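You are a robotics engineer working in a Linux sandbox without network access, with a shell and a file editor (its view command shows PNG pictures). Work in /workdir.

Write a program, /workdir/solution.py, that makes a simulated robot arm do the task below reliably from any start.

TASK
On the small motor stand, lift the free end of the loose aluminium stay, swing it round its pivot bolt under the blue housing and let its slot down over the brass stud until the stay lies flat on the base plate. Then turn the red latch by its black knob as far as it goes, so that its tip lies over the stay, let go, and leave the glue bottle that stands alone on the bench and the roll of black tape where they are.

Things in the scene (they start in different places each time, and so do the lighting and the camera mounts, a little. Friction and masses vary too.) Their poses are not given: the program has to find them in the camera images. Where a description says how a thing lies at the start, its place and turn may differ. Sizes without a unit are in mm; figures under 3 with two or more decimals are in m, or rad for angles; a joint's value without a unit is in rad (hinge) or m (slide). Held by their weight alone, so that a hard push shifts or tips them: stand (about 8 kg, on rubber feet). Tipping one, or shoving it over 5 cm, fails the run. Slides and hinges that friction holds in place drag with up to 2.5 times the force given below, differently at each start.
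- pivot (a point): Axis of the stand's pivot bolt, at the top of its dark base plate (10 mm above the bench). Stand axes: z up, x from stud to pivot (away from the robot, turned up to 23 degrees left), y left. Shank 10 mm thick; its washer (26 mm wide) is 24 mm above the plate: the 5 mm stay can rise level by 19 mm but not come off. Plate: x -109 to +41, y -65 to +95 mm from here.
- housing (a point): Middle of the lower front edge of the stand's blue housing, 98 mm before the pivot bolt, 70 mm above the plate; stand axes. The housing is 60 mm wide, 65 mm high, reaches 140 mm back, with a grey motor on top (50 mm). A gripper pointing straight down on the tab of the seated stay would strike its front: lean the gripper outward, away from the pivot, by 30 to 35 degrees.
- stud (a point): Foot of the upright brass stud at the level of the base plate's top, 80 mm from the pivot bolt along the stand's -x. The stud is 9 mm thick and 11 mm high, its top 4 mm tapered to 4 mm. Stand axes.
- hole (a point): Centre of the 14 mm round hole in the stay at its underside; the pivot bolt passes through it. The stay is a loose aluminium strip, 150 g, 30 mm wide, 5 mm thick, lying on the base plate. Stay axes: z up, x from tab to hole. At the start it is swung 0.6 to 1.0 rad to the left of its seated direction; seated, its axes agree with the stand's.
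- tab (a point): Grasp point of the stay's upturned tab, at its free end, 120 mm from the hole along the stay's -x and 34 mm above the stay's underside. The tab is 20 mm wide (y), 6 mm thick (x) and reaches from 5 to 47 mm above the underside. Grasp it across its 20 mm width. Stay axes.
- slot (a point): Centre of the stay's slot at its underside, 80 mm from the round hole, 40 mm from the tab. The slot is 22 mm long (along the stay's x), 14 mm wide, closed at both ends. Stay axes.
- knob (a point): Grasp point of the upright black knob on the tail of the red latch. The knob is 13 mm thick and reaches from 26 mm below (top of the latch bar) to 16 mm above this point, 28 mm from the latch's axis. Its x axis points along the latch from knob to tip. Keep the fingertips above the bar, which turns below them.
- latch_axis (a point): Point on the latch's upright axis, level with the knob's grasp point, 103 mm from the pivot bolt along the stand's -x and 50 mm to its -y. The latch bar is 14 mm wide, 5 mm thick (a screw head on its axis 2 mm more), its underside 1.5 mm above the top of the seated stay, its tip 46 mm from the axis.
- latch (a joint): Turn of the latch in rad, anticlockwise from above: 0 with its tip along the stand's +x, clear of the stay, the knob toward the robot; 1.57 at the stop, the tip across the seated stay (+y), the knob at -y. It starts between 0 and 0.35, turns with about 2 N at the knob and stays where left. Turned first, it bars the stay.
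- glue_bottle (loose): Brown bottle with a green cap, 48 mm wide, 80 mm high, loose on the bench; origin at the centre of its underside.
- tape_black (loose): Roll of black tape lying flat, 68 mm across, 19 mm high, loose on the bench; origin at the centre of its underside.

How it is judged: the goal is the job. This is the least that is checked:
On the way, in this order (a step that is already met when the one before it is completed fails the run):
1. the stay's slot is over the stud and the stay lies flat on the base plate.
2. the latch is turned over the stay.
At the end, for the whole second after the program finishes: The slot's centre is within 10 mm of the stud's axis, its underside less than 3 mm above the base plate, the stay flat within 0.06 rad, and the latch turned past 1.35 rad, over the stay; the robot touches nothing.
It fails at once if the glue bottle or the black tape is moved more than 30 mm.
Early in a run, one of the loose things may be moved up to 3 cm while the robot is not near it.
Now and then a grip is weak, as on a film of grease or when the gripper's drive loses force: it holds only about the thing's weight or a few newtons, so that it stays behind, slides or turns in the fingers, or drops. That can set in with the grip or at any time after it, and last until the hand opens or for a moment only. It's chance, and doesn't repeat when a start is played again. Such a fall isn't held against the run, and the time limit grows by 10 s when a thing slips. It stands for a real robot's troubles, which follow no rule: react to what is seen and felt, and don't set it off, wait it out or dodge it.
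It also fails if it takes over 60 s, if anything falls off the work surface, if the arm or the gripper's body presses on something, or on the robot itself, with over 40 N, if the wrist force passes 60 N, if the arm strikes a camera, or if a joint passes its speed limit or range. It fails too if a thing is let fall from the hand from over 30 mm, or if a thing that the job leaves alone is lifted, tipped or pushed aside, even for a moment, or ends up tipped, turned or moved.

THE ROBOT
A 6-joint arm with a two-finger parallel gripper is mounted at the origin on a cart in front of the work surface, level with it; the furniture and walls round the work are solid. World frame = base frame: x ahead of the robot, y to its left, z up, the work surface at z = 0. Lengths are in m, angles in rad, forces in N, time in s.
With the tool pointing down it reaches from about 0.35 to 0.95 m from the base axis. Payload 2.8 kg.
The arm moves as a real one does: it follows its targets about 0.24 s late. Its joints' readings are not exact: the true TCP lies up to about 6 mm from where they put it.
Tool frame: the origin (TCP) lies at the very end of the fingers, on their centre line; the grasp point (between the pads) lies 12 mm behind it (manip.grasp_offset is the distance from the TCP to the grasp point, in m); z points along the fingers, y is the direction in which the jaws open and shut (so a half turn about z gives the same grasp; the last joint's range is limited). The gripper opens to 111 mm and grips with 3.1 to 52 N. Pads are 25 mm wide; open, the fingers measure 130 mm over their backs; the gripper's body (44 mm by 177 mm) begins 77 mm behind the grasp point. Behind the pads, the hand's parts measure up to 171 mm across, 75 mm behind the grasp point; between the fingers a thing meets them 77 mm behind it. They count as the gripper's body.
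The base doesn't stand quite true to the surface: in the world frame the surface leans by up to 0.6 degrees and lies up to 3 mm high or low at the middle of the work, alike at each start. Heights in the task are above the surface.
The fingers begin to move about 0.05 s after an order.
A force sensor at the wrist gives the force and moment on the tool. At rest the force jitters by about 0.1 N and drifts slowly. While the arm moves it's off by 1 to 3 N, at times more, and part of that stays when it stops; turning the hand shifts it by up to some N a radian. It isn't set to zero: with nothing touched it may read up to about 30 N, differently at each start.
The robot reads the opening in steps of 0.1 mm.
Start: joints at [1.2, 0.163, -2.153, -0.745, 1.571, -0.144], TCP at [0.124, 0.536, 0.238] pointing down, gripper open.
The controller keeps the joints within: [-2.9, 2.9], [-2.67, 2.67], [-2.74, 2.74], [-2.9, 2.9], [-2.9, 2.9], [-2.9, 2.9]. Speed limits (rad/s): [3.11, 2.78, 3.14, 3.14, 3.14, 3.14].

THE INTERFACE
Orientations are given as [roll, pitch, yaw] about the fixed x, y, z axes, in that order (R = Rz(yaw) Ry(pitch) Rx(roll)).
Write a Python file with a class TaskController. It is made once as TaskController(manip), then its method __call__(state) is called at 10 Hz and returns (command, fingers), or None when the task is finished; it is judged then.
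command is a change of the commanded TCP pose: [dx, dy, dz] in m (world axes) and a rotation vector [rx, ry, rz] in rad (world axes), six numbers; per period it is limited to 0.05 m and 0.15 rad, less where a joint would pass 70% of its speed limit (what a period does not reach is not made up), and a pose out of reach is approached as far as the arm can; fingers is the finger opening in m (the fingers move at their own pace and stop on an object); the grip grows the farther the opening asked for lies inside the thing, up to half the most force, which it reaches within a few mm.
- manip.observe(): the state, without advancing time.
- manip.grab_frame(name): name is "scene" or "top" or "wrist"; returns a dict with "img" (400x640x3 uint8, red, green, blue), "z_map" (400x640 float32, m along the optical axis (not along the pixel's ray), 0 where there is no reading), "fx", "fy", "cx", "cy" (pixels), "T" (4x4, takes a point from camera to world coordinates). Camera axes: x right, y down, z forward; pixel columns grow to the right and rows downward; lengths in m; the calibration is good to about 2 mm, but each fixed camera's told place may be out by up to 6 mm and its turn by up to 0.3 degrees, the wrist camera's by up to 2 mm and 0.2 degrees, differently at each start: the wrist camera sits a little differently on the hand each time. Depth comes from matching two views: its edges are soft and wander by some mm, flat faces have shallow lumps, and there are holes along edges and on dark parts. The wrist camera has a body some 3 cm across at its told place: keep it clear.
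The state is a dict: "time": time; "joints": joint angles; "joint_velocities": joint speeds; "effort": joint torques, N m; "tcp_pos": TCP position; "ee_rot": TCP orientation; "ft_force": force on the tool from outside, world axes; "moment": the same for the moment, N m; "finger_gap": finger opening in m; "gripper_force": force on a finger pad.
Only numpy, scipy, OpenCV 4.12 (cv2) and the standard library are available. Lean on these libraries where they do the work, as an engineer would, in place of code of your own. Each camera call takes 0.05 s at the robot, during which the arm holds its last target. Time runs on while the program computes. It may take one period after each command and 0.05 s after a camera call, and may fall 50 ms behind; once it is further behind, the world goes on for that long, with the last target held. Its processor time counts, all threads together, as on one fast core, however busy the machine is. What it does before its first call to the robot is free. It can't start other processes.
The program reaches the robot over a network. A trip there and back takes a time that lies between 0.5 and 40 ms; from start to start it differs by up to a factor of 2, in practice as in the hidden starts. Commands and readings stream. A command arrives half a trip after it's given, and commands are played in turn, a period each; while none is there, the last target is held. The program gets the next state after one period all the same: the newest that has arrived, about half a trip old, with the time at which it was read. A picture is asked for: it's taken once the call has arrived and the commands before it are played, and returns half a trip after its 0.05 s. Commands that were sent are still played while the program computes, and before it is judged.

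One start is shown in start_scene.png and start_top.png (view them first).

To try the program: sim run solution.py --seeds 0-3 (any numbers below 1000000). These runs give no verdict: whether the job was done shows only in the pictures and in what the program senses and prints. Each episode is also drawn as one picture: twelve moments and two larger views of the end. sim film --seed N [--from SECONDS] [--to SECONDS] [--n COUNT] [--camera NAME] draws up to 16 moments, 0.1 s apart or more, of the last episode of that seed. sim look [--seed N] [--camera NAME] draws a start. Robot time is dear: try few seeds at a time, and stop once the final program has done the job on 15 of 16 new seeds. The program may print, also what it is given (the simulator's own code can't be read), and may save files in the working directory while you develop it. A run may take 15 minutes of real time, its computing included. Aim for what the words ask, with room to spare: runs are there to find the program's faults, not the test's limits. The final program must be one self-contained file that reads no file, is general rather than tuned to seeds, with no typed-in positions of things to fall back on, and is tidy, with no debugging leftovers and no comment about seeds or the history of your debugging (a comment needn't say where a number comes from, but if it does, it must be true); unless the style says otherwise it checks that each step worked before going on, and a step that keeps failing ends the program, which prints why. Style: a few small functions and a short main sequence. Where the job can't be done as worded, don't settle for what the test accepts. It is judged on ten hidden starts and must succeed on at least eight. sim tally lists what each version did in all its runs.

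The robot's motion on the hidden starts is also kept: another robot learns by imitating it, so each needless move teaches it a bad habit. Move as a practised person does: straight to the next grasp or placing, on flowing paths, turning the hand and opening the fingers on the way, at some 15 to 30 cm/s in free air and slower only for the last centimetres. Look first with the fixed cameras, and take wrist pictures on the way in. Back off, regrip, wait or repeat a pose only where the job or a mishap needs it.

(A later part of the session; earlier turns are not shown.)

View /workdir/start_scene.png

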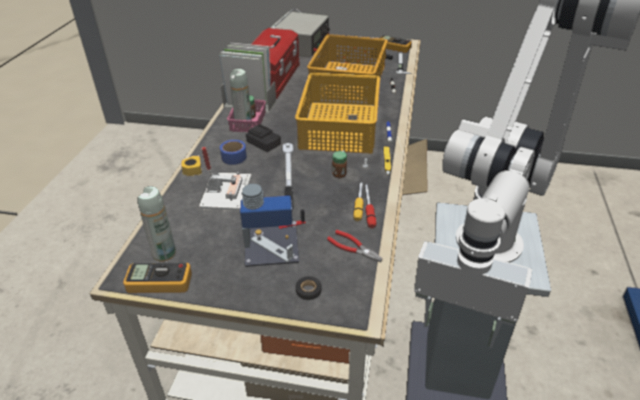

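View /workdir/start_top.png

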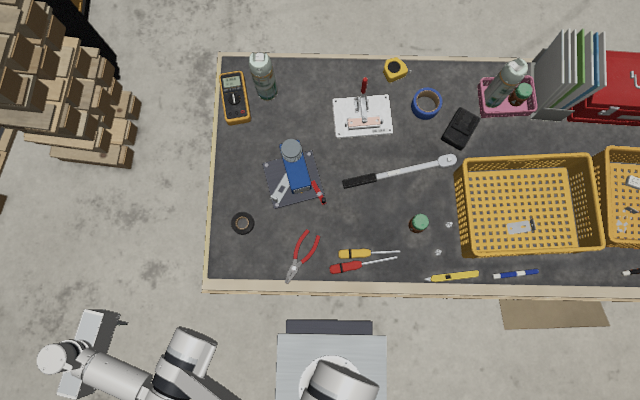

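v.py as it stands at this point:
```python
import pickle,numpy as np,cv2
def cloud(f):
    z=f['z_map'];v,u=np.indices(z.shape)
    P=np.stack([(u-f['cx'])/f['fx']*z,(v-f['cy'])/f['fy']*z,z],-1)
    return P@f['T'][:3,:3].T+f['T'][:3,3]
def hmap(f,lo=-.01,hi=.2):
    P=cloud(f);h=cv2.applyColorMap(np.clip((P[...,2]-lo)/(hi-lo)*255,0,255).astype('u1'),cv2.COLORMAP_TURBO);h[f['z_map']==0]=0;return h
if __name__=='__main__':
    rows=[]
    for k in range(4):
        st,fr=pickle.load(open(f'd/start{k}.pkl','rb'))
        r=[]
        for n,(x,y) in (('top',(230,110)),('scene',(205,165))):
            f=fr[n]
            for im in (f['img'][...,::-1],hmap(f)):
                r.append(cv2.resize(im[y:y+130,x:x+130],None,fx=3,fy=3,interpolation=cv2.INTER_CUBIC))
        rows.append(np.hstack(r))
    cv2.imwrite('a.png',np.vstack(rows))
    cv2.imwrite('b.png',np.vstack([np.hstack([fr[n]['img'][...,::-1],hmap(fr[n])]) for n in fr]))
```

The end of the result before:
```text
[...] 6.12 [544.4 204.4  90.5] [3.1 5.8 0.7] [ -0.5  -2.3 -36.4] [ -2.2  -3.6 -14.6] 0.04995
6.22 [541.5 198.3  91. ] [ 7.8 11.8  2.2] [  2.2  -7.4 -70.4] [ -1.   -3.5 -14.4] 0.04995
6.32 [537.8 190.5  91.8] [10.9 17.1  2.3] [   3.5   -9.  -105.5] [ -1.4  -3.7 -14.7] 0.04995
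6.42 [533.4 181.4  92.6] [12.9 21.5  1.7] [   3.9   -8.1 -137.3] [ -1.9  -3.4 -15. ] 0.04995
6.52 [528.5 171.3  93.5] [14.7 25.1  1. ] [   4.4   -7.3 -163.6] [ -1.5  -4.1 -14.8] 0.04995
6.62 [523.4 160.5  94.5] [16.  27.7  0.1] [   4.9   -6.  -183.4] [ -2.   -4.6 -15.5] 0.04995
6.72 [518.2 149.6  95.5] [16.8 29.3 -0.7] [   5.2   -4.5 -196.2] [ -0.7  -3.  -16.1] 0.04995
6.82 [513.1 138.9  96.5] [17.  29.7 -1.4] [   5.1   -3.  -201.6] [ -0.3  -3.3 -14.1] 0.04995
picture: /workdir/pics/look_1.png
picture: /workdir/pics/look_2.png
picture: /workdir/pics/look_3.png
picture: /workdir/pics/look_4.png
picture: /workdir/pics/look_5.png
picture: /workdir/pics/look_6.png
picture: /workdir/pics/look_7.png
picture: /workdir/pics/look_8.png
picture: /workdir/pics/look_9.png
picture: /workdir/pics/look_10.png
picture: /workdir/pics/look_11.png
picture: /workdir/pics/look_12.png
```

```bash
cd /workdir; cat > an2.py <<'E'
from v import *
from scipy.spatial.transform import Rotation as Rot
from scipy.optimize import least_squares
np.set_printoptions(precision=2,suppress=True,linewidth=200)
M=np.array([[-97,83,2.5],[29,83,2.5],[29,-53,2.5],[-103,-50,13.5],[-80,0,5.]])
obs=[]
for k in range(3):
    c,a,fx,fr,log=pickle.load(open(f'd/fly{k}.pkl','rb'))
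    R=Rot.from_euler('z',a).as_matrix();o=np.r_[c,.01]
    for j,(st,f,st2) in enumerate(fr):
        L=(cloud(f)-o)@R*1000
        hsv=cv2.cvtColor(f['img'],cv2.COLOR_RGB2HSV)
        for nm,mask in (('W',(hsv[...,2]>185)&(hsv[...,1]<50)),('G',(abs(hsv[...,0].astype(int)-21)<8)&(hsv[...,1]>90)&(hsv[...,2]>90))):
            n,l,s,ce=cv2.connectedComponentsWithStats(mask.astype('u1'))
            for i in range(1,n):
                if 40<s[i,4]<700 and .8<s[i,2]/s[i,3]<1.25 and s[i,4]>.7*s[i,2]*s[i,3]:
                    p=L[int(ce[i,1]+.5),int(ce[i,0]+.5)]
                    d=np.linalg.norm(M[:,:2]-p[:2],axis=1)
                    if d.min()<20 and j in (4,7,8): print(k,j,d.argmin(),ce[i],s[i,2:],p,f['z_map'][int(ce[i,1]+.5),int(ce[i,0]+.5)])
    for j in (0,4,7,8):
        st,f,st2=fr[j];T=np.eye(4);T[:3,:3]=Rot.from_euler('xyz',st2['ee_rot']).as_matrix();T[:3,3]=st2['tcp_pos']
        X=np.linalg.inv(T)@f['T'];print(X[:3,3]*1000,Rot.from_matrix(X[:3,:3]).as_euler('xyz',degrees=True),f['fx'],f['fy'])
c,a,fx,fr,log=pickle.load(open(f'd/fly0.pkl','rb'))
out=[]
for j in (4,7,8):
    f=fr[j][1];R=Rot.from_euler('z',a).as_matrix();o=np.r_[c,.0145]
    g=np.stack(np.meshgrid(np.arange(120,-100,-1/3),np.arange(70,-150,-1/3)),-1)[...,::-1]/1000
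    W=np.dstack([g,np.zeros(g.shape[:2])])@R.T+o;C=(W-f['T'][:3,3])@f['T'][:3,:3]
    im=cv2.remap(f['img'][...,::-1],(C[...,0]/C[...,2]*f['fx']+f['cx']).astype('f4'),(C[...,1]/C[...,2]*f['fy']+f['cy']).astype('f4'),cv2.INTER_LINEAR)
    im[::60]=(0,255,0);im[:,::60]=(0,255,0);out.append(im)
cv2.imwrite('a.png',np.hstack(out))
ims=[cv2.imread(f'pics/look_{i}.png') for i in range(1,13)];print(ims[0].shape)
ims=[cv2.resize(i,(640,400))[30:320,180:500] for i in ims]
cv2.imwrite('b.png',cv2.resize(np.vstack([np.hstack(ims[i:i+4]) for i in (0,4,8)]),None,fx=1.4,fy=1.4))
E
python3 an2.py
```

View /workdir/a.png

View /workdir/b.png

```text
0 4 3 [420.14  82.39] [ 18  16 225] [-98.05 -43.73  16.8 ] 0.33142146
0 4 1 [171.04  87.98] [ 15  13 156] [36.34 88.4  10.45] 0.3373757
0 4 0 [290.59 204.78] [ 16  16 201] [-94.    89.78   7.74] 0.31378287
0 4 4 [350.66 110.62] [ 13  15 155] [-76.4    8.68  13.99] 0.32776612
0 7 2 [356.03   6.53] [ 17  14 189] [ 34.75 -50.76   8.82] 0.31275633
0 7 0 [141.82 180.29] [ 19  18 273] [-94.3   86.35   9.6 ] 0.27533528
0 7 4 [275.34 150.79] [ 15  17 204] [-77.19   3.51  15.03] 0.2749339
0 8 2 [422.08  54.16] [ 17  15 209] [ 35.58 -52.31   7.82] 0.3023692
0 8 0 [144.5   92.72] [ 17  16 204] [-94.19  84.32   8.38] 0.29346675
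0 8 4 [262.65 134.26] [ 14  17 192] [-75.62   0.29  13.83] 0.27904692
[  72.98   14.07 -169.5 ] [-16.69  -0.95  87.01] 442.313857482994 442.313857482994
[  78.83   19.67 -163.23] [-16.23  -0.05  90.06] 442.313857482994 442.313857482994
[  78.89   19.61 -163.24] [-16.21  -0.04  90.06] 442.313857482994 442.313857482994
[  78.82   19.62 -163.17] [-16.23  -0.04  90.06] 442.313857482994 442.313857482994
1 4 3 [419.95  65.78] [ 18  15 205] [-89.05 -54.31  16.79] 0.33533546
1 4 0 [292.15 186.16] [ 15  15 184] [-84.15  79.     6.88] 0.3187005
1 7 0 [158.66 168.64] [ 20  18 270] [-86.08  77.17   6.99] 0.2799466
1 7 3 [372.18 169.84] [ 24  21 384] [-90.73 -56.02  17.77] 0.26819927
1 7 4 [290.87 139.38] [ 14  16 187] [-68.26  -6.43  13.12] 0.27909395
1 8 2 [439.65  53.56] [ 18  16 216] [ 43.3  -62.29   6.28] 0.30374297
1 8 4 [281.79 133.85] [ 14  17 192] [-68.44  -9.06  12.  ] 0.28076208
[  75.83   11.96 -168.74] [-16.76  -0.85  87.56] 442.313857482994 442.313857482994
[  78.83   19.66 -163.22] [-16.23  -0.04  90.06] 442.313857482994 442.313857482994
[  78.87   19.61 -163.19] [-16.22  -0.04  90.06] 442.313857482994 442.313857482994
[  78.78   19.61 -163.14] [-16.23  -0.05  90.07] 442.313857482994 442.313857482994
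2 4 3 [426.36  79.9 ] [ 18  17 241] [-100.39  -47.48   17.87] 0.33070582
2 4 1 [177.35  87.38] [ 16  14 179] [33.81 84.63 10.33] 0.33775687
2 4 0 [297.84 203.17] [ 17  17 225] [-96.38  85.17   7.14] 0.31482387
2 4 4 [356.69 108.86] [ 13  15 159] [-78.41   4.3   13.81] 0.32843834
2 7 1 [167.93   7.22] [ 17  15 207] [33.68 81.61 10.25] 0.31112024
2 7 2 [361.04   8.08] [ 17  15 208] [ 33.18 -54.18   9.62] 0.31146923
2 7 0 [148.31 183.65] [ 20  19 286] [-96.39  82.94   7.87] 0.27632958
2 7 4 [281.82 153.25] [ 15  17 203] [-78.36  -0.88  14.52] 0.27501714
2 8 2 [425.68  57.24] [ 18  16 231] [ 34.15 -55.79   8.48] 0.3006708
2 8 0 [148.4   97.33] [ 19  17 246] [-95.57  80.94   8.1 ] 0.2928002
2 8 4 [266.52 139.1 ] [ 15  17 191] [-77.48  -4.    14.48] 0.27719346
[  72.23   12.87 -170.03] [-16.69  -0.95  87.04] 442.313857482994 442.313857482994
[  78.83   19.67 -163.23] [-16.23  -0.05  90.06] 442.313857482994 442.313857482994
[  78.88   19.62 -163.23] [-16.22  -0.04  90.06] 442.313857482994 442.313857482994
[  78.82   19.63 -163.17] [-16.23  -0.04  90.06] 442.313857482994 442.313857482994
(400, 640, 3)
```

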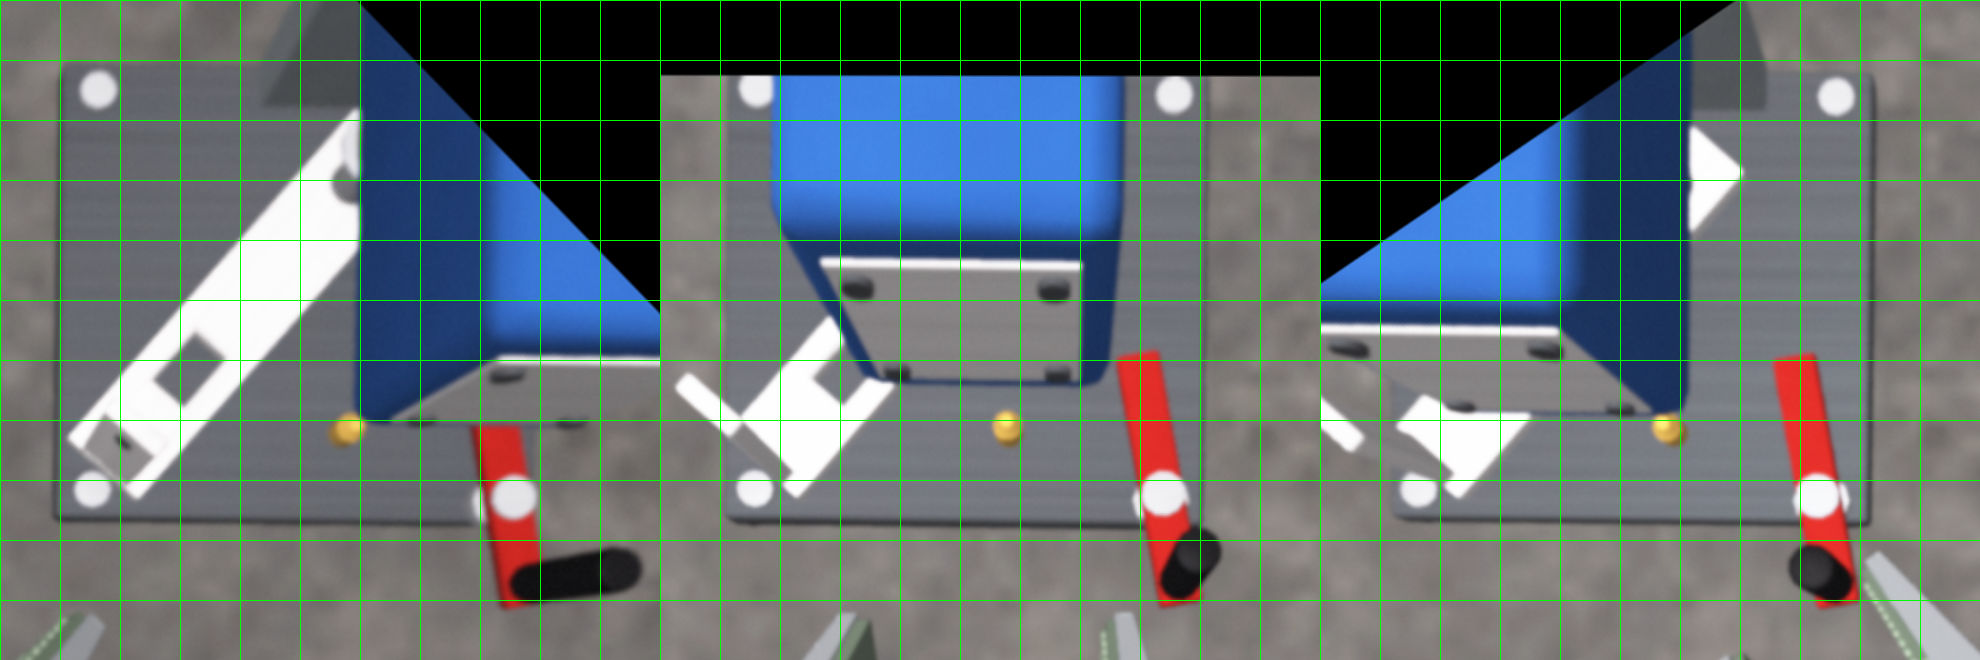

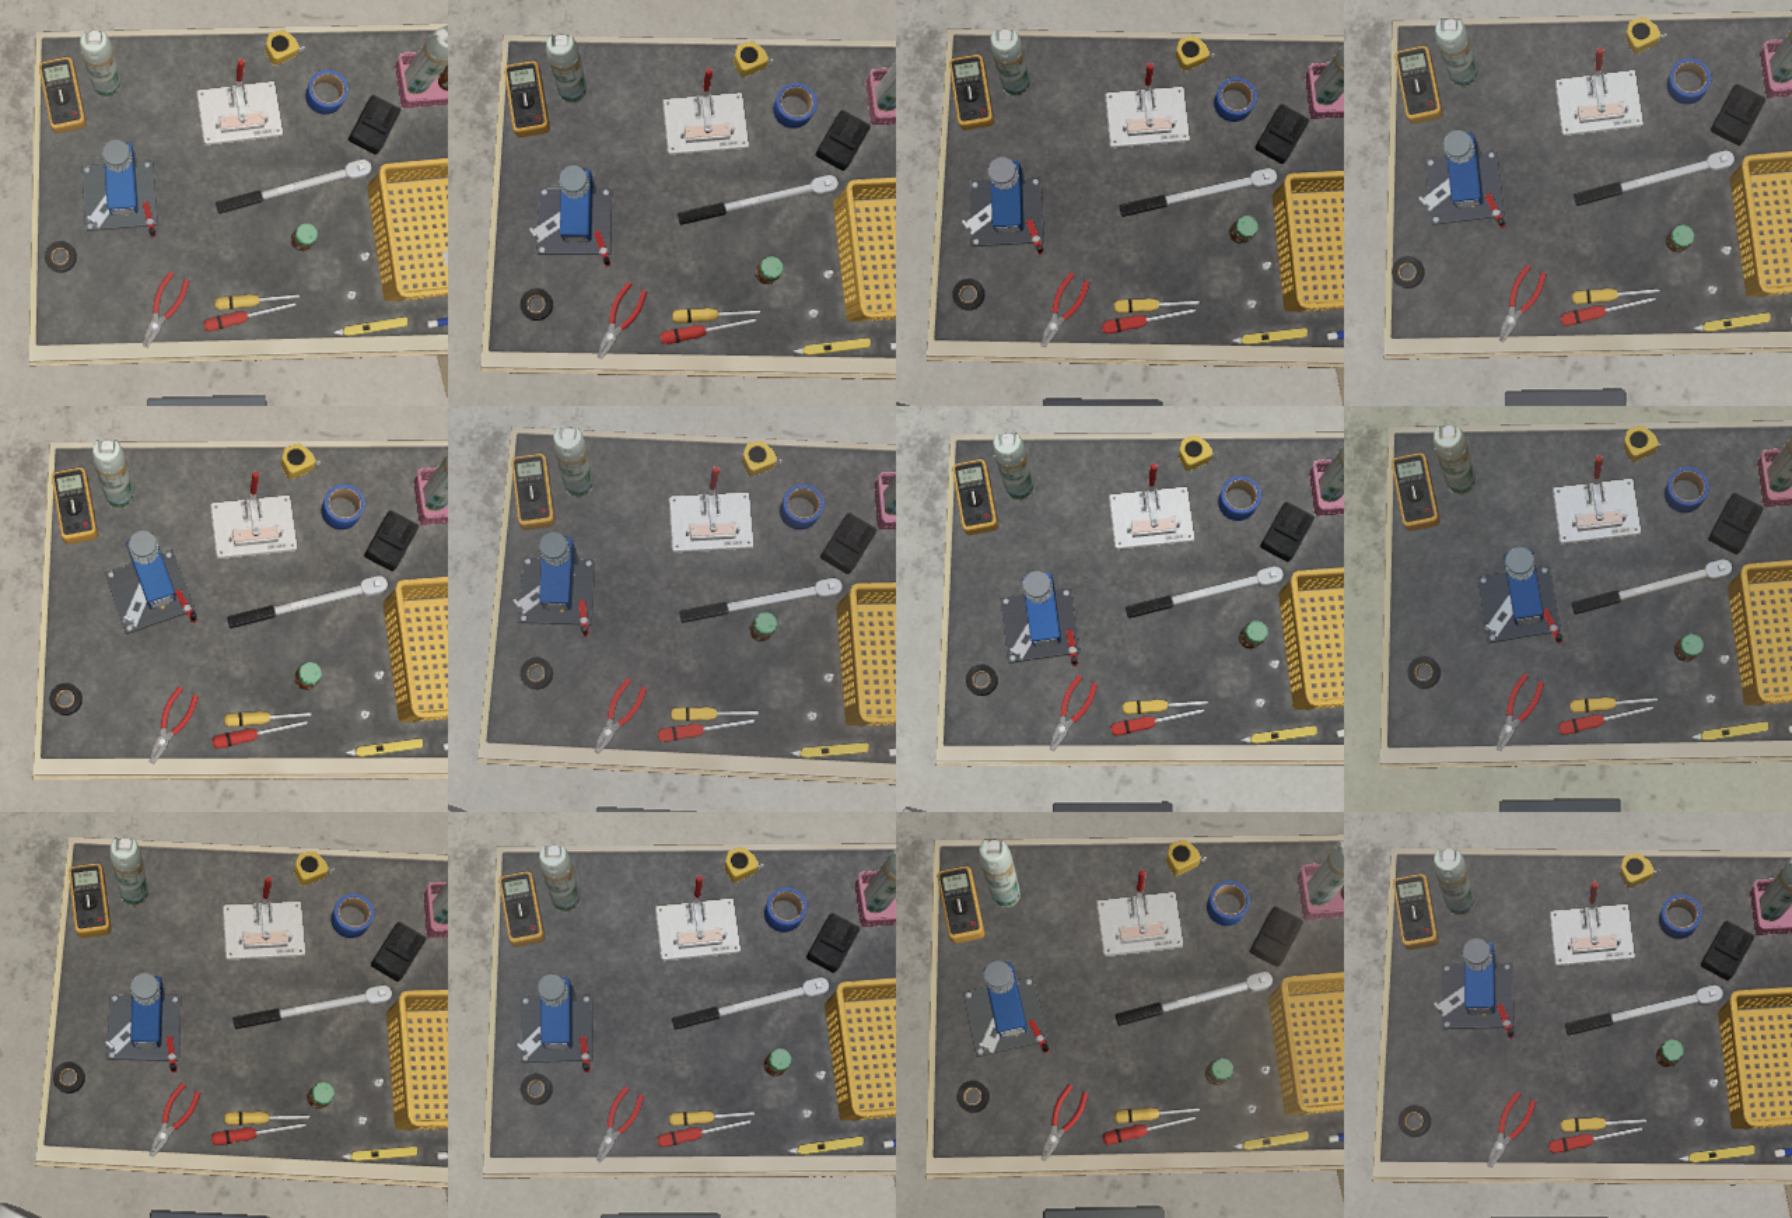

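```bash
cd /workdir; cat > solution.py <<'E'
"""Seat the aluminium stay on its stud, then turn the red latch over it.

The top camera gives a first pose of the stand; wrist pictures taken on the way refine
it and check each step. Motions are generators that yield one command per period.
Lengths are in m and angles in rad. Points of the stand are given in its own axes, from
the pivot bolt at the top of the base plate.
"""
from collections import namedtuple

import cv2
import numpy as np
from scipy.spatial.transform import Rotation

PERIOD = 0.1
TRIES = 4

# The stand.
PLATE_TOP = 0.010                     # above the bench
HOUSING_FRONT, HOUSING_TOP = -0.098, 0.135
STAY_THICKNESS = 0.005
TAB = np.array([-0.120, 0.0, 0.034])  # grasp point, from the stay's round hole
TAB_WIDTH = 0.020
LATCH_AXIS = np.array([-0.103, -0.050, 0.0375])  # level with the knob's grasp point
KNOB_ARM, KNOB_WIDTH = 0.028, 0.013
LATCH_STOP = np.pi / 2
LANDMARKS = [                         # centre, radius, colour
    ((-0.099, 0.083, 0.003), 0.006, "white"),     # three corner screws of the plate
    ((0.031, 0.083, 0.003), 0.006, "white"),
    ((0.031, -0.053, 0.003), 0.006, "white"),
    ((-0.103, -0.050, 0.0135), 0.007, "white"),   # screw head of the latch
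    ((-0.080, 0.0, 0.006), 0.0045, "brass"),      # stud
]

# How the hand works.
LEAN = np.radians(34)                 # outward, to clear the housing
HOLE_LIFT, LIFT_PITCH = 0.0125, 0.07  # the carried stay: over the stud, under the washer
OPEN_TAB, OPEN_KNOB = 0.044, 0.036
SQUEEZE_TAB, SQUEEZE_KNOB = 0.004, 0.002
BACK_OFF = 0.055
CRUISE, SPEED_UP, SLOW_DOWN, TURN_RATE = 0.28, 0.6, 0.2, 1.35

Pose = namedtuple("Pose", "p R")


class StepFailed(Exception):
    """A step did not work; the message says how."""


def heading(angle):
    return Rotation.from_euler("z", angle)


def compose(a, b):
    return Pose(a.p + a.R.apply(b.p), a.R * b.R)


def blend(a, b, share):
    turn = (b.R * a.R.inv()).as_rotvec()
    return Pose(a.p + share * (b.p - a.p), Rotation.from_rotvec(share * turn) * a.R)


def ease(t):
    t = np.clip(t, 0.0, 1.0)
    return t * t * (3 - 2 * t)


# ---------------------------------------------------------------- seeing

def pixel_points(frame, height=None):
    """World point of every pixel: from its depth, or where its ray meets a level plane."""
    rows, cols = frame["z_map"].shape
    rays = np.ones((rows, cols, 3), np.float32)
    rays[..., 0] = (np.arange(cols) - frame["cx"]) / frame["fx"]
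    rays[..., 1] = (np.arange(rows)[:, None] - frame["cy"]) / frame["fy"]
    rays = cv2.transform(rays, frame["T"][:3, :3])
    eye = frame["T"][:3, 3].astype(np.float32)
    depth = frame["z_map"] if height is None else (height - eye[2]) / rays[..., 2]
    return eye + rays * depth[..., None]


def in_axes(pose, points):
    back = pose.R.inv()
    return cv2.transform(points, np.c_[back.as_matrix(), -back.apply(pose.p)])


def colour_maps(frame):
    red, green, blue = cv2.split(frame["img"].astype(np.float32))
    return {"white": np.minimum(np.minimum(red, green), blue),
            "brass": np.minimum(red, green) - blue,
            "red": red > 1.8 * np.maximum(green, blue) + 10,
            "blue": (blue > 1.6 * red + 10) & (blue > 1.2 * green)}


def rough_stand(frame):
    """Pose of the stand from the blue top of its housing, seen from above."""
    top = PLATE_TOP + HOUSING_TOP
    blue = colour_maps(frame)["blue"]
    _, blobs = cv2.connectedComponents(blue.astype(np.uint8))
    votes = np.bincount(blobs[blue & (abs(pixel_points(frame)[..., 2] - top) < 0.02)], minlength=1)
    if votes.max() < 100:
        raise StepFailed("the blue housing is not in sight")
    outline = pixel_points(frame, top)[blobs == votes.argmax()]
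    yaw = min(np.arange(-0.2, 0.6, 0.01), key=lambda a: np.ptp(heading(-a).apply(outline)[:, 1]))
    x, y, _ = heading(-yaw).apply(outline).T
    pivot = [x.min() - HOUSING_FRONT, (y.min() + y.max()) / 2, PLATE_TOP]
    return Pose(heading(yaw).apply(pivot), heading(yaw))


def rough_swing(frame, stand):
    """Swing of the stay from the bright strip to the left of the housing, seen from above."""
    x, y, _ = cv2.split(in_axes(stand, pixel_points(frame, PLATE_TOP + STAY_THICKNESS)))
    angle = np.arctan2(y, -x)
    ring = (abs(np.hypot(x, y) - 0.100) < 0.013) & (abs(angle - 0.8) < 0.45)
    white = colour_maps(frame)["white"][ring]
    return np.median(angle[ring][white > np.percentile(white, [20, 90]).mean()])


def fit_plate(stand, points):
    """The stand's pose with its height and tilt moved onto the plate in the depth picture."""
    near = in_axes(stand, points)[::3, ::3].reshape(-1, 3)
    near = near[np.all(abs(near - [-0.040, 0.015, 0.0]) < [0.058, 0.068, 0.015], axis=1)]
    if len(near) < 300:
        raise StepFailed("the base plate is not in sight")
    terms = np.c_[near[:, :2], np.ones(len(near))]
    plane = np.array([0.0, 0.0, np.percentile(near[:, 2], 35)])
    for band in (0.003, 0.002, 0.0015, 0.0015):
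        flat = abs(terms @ plane - near[:, 2]) < band
        plane = np.linalg.lstsq(terms[flat], near[flat, 2], rcond=None)[0]
    tilt = Rotation.from_rotvec([plane[1], -plane[0], 0.0])
    return compose(stand, Pose(np.array([0.0, 0.0, plane[2]]), tilt))


def disc_scores(frame, image, stand, centre, radius, cell, cells):
    """How well a bright disc fits at each shift, in whole cells, from a landmark's place."""
    rim = round((radius + 0.003) / cell)
    span = np.arange(-cells - rim, cells + rim + 1) * cell
    x, y = np.meshgrid(span, span, indexing="ij")
    world = stand.p + stand.R.apply(np.c_[x.ravel(), y.ravel(), np.zeros(x.size)] + centre)
    seen = ((world - frame["T"][:3, 3]) @ frame["T"][:3, :3]).reshape(*x.shape, 3)
    pixels = seen[..., :2] / seen[..., 2:] * [frame["fx"], frame["fy"]] + [frame["cx"], frame["cy"]]
    patch = cv2.remap(image, pixels.astype(np.float32), None, cv2.INTER_LINEAR)
    distance = np.hypot(x, y)[cells:-cells, cells:-cells]
    disc = np.clip((radius - distance) / 0.0015 + 0.5, 0, 1).astype(np.float32)
    return np.maximum(cv2.matchTemplate(patch, disc, cv2.TM_CCOEFF_NORMED), 0)


def fit_landmarks(frame, colours, stand):
    """The stand's pose shifted and turned so that its screws and stud fit the picture."""
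    cell, shift, spare = 0.0005, 48, 16
    centres = np.array([centre for centre, _, _ in LANDMARKS])
    middle = centres.mean(axis=0) * [1, 1, 0]
    scores = [disc_scores(frame, colours[colour], stand, centre, radius, cell, shift + spare)
              for centre, radius, colour in LANDMARKS]
    best, size = (-1.0,), 2 * shift + 1
    for turn in np.arange(-0.07, 0.07, 0.004):
        moved = heading(turn).apply(centres - middle) + middle - centres
        corners = spare + np.round(moved[:, :2] / cell).astype(int)
        layers = np.array([s[i:i + size, j:j + size] for s, (i, j) in zip(scores, corners)])
        total = (layers ** 2).sum(axis=0)
        i, j = np.unravel_index(total.argmax(), total.shape)
        if total[i, j] > best[0]:
            best = total[i, j], turn, np.array([i - shift, j - shift, 0]) * cell, layers[:, i, j]
    _, turn, offset, fits = best
    if np.sum(fits > 0.55) < 3:
        raise StepFailed("too few of the stand's screws are in sight")
    return compose(stand, Pose(offset + middle - heading(turn).apply(middle), heading(turn)))


def measure_stay(points, colours):
    """Swing of the stay, and the height of its underside between the slot and the tab."""
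    x, y, z = cv2.split(points)
    angle = np.arctan2(y, -x)
    ring = ((abs(np.hypot(x, y) - 0.100) < 0.007) & (abs(angle - 0.5) < 0.85)
            & (abs(z - 0.015) < 0.019))
    angle, z, white = angle[ring], z[ring], colours["white"][ring]
    strip = (z > 0.0025) & (white > np.percentile(white, [20, 98]).mean()) if len(z) else []
    if np.sum(strip) < 100:
        raise StepFailed("the stay is not in sight")
    strip &= abs(angle - np.median(angle[strip])) < 0.25
    return np.percentile(angle[strip], [5, 95]).mean(), np.median(z[strip]) - STAY_THICKNESS


def measure_latch(points, colours):
    """Turn of the latch from the long direction of its red bar."""
    red = points[colours["red"]]
    bar = red[(np.linalg.norm(red[:, :2] - LATCH_AXIS[:2], axis=1) < 0.052)
              & (abs(red[:, 2] - 0.011) < 0.006), :2]
    if len(bar) < 200:
        raise StepFailed("the latch is not in sight")
    along = np.linalg.eigh(np.cov(bar.T))[1][:, 1]
    return (np.arctan2(along[1], along[0]) + np.pi / 4) % np.pi - np.pi / 4


class Scene:
    """What is known of the stand, the stay and the latch, and where the hand must be for them."""

    def __init__(self, manip):
        self.manip = manip
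        frame = manip.grab_frame("top")
        self.stand = rough_stand(frame)
        self.swing = rough_swing(frame, self.stand)
        self.lift = self.latch = None

    def look(self):
        """Measure the stand and the stay in a wrist picture, and return it in stand axes."""
        frame = self.manip.grab_frame("wrist")
        points, colours = pixel_points(frame), colour_maps(frame)
        self.stand = fit_landmarks(frame, colours, fit_plate(self.stand, points))
        points = in_axes(self.stand, points)
        self.swing, self.lift = measure_stay(points, colours)
        return points, colours
E
cat > t1.py <<'E'
import pickle,time,numpy as np,solution as S
np.set_printoptions(precision=1,suppress=True,linewidth=200)
class M:
    def grab_frame(s,n): return s.f[n]
for k in range(3):
    c,a,fx,fr,log=pickle.load(open(f'd/fly{k}.pkl','rb'))
    m=M();m.f=dict(fx);t=time.process_time();sc=S.Scene(m);print('rough',sc.stand.p*1e3,sc.stand.R.as_rotvec()*1e3,sc.swing,time.process_time()-t)
    r=sc.stand
    for st,f,_ in fr:
        m.f['wrist']=f;sc.stand=r;t=time.process_time()
        try:
            v=sc.look();l=S.measure_latch(*v)
            print((sc.stand.p+sc.stand.R.apply([-.08,0,0]))*1e3,sc.stand.R.as_rotvec()*1e3,'%.3f %.1f %.3f  %.0fms'%(sc.swing,sc.lift*1e3,l,1e3*(time.process_time()-t)))
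        except S.StepFailed as e: print(e)
E
sed 's/^    if np.sum(fits > 0.55)/    print(fits*100,end=" ")\n&/' solution.py > sol_dbg.py; sed -i 's/solution as S/sol_dbg as S/' t1.py; OMP_NUM_THREADS=1 python3 t1.py
```

```text
rough [622.6 151.   10. ] [ 0.  0. 10.] 0.79650134 0.05505836899999994
[89.2  0.   0.  92.6 85.9] [546. 155.  14.] [  9.8 -23.4   4. ] 0.716 2.6 0.157  35ms
[90.2  0.   0.  92.  88.8] [547.  156.   14.4] [ 10.  -16.8   4. ] 0.715 2.6 0.143  35ms
[92.5 98.4  0.  91.9 89.2] [547.4 156.6  14.6] [  7.1 -16.6   0. ] 0.708 0.4 0.164  36ms
[93.3 98.5  0.  91.3 85.7] [547.4 156.6  14.8] [  5.2 -18.2   0. ] 0.720 -0.2 0.151  32ms
[94.3 98.5  0.  90.4 85. ] [547.4 157.1  14.7] [  5.7 -17.7   0. ] 0.708 -0.0 0.163  39ms
[93.7 98.5  0.  91.  85.1] [547.4 156.6  14.6] [  7.3 -19.2   0. ] 0.714 -0.2 0.147  36ms
[94.8 99.   0.  89.3 53.1] [546.9 156.6  14.7] [  5.3 -18.2   0. ] 0.717 -0.2 0.159  33ms
[98.8 76.1 80.8 86.1 92.9] [547.  154.1  15.4] [  7.1 -14.1   0. ] 0.713 -0.2 0.149  40ms
[92.7  0.  96.  86.5 88.7] [547.5 152.1  15. ] [-0.4 -5.1  0. ] 0.656 0.1 0.227  34ms
rough [624.3 230.1  10. ] [  0.   0. 380.] 0.9199996 0.04083338999999997
[90.4  0.   0.  93.8 80. ] [563.1 199.9  12.3] [  4.8 -16.2 378. ] 0.849 1.9 0.149  35ms
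[90.1  0.   0.  94.1 84.9] [564.3 200.9  12.8] [  5.2 -14.3 378. ] 0.847 3.1 0.136  33ms
[88.3 98.4  0.  92.8 88.2] [565.2 201.4  13.1] [  3.8 -16.8 374. ] 0.838 0.5 0.141  34ms
[85.9 98.7  0.  93.1 89.9] [565.6 201.5  13.3] [  3.6 -17.6 374. ] 0.837 0.5 0.140  33ms
[87.  98.7  0.  92.9 89.4] [565.6 201.5  13.3] [  2.4 -19.2 374. ] 0.839 0.2 0.134  40ms
[86.4 98.7  0.  93.7 89.7] [565.6 201.5  13.4] [  1.6 -17.1 374. ] 0.842 0.1 0.149  33ms
[87.3 98.9  0.  93.6 89.2] [565.2 201.4  13.6] [  0.9 -18.3 374. ] 0.847 -0.1 0.164  35ms
[92.1  0.   0.  85.4 91.3] [564.2 199.8  13.9] [ -0.9 -13.9 378. ] 0.852 -0.1 0.135  33ms
[89.   0.  97.8 84.5 91.3] [564.3 197.9  13.3] [ -4.7  -4.9 370. ] 0.764 0.9 0.208  36ms
rough [654.3 105.8  10. ] [ 0.  0. 40.] 1.0694616 0.026688797999999903
[96.9  0.   0.  91.2 81.3] [574.7 102.1  14.8] [  2.3 -19.8  26. ] 0.889 -0.3 0.048  32ms
[98.   0.   0.  91.5 86. ] [576.2 103.7  14.8] [  3.1 -22.3  26. ] 0.982 0.4 0.053  33ms
[97.7 97.4  0.  90.4 88. ] [577.2 104.6  14.9] [  1.9 -20.8  30. ] 0.983 0.3 0.057  34ms
[97.6 97.9  0.  90.8 86.1] [577.2 105.1  15. ] [ -1.1 -21.4  30. ] 0.987 0.2 0.067  32ms
[97.5 98.8  0.  90.9 85.3] [577.2 105.1  14.9] [ -0.1 -22.5  30. ] 0.989 0.1 0.049  32ms
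[98.5 97.9  0.  89.8 86.8] [577.7 105.1  15. ] [ -1.8 -20.6  30. ] 0.986 0.1 0.056  34ms
[98.1 94.5  0.  91.  70.4] [577.2 105.6  14.8] [ -0.2 -20.8  30. ] 0.984 0.1 0.064  33ms
[99.4 86.  84.7 82.8 91.4] [577.2 102.2  15.4] [  0.6 -14.9  26. ] 0.983 -0.1 0.057  33ms
[98.2  0.  95.9 86.3 91. ] the stay is not in sight
```

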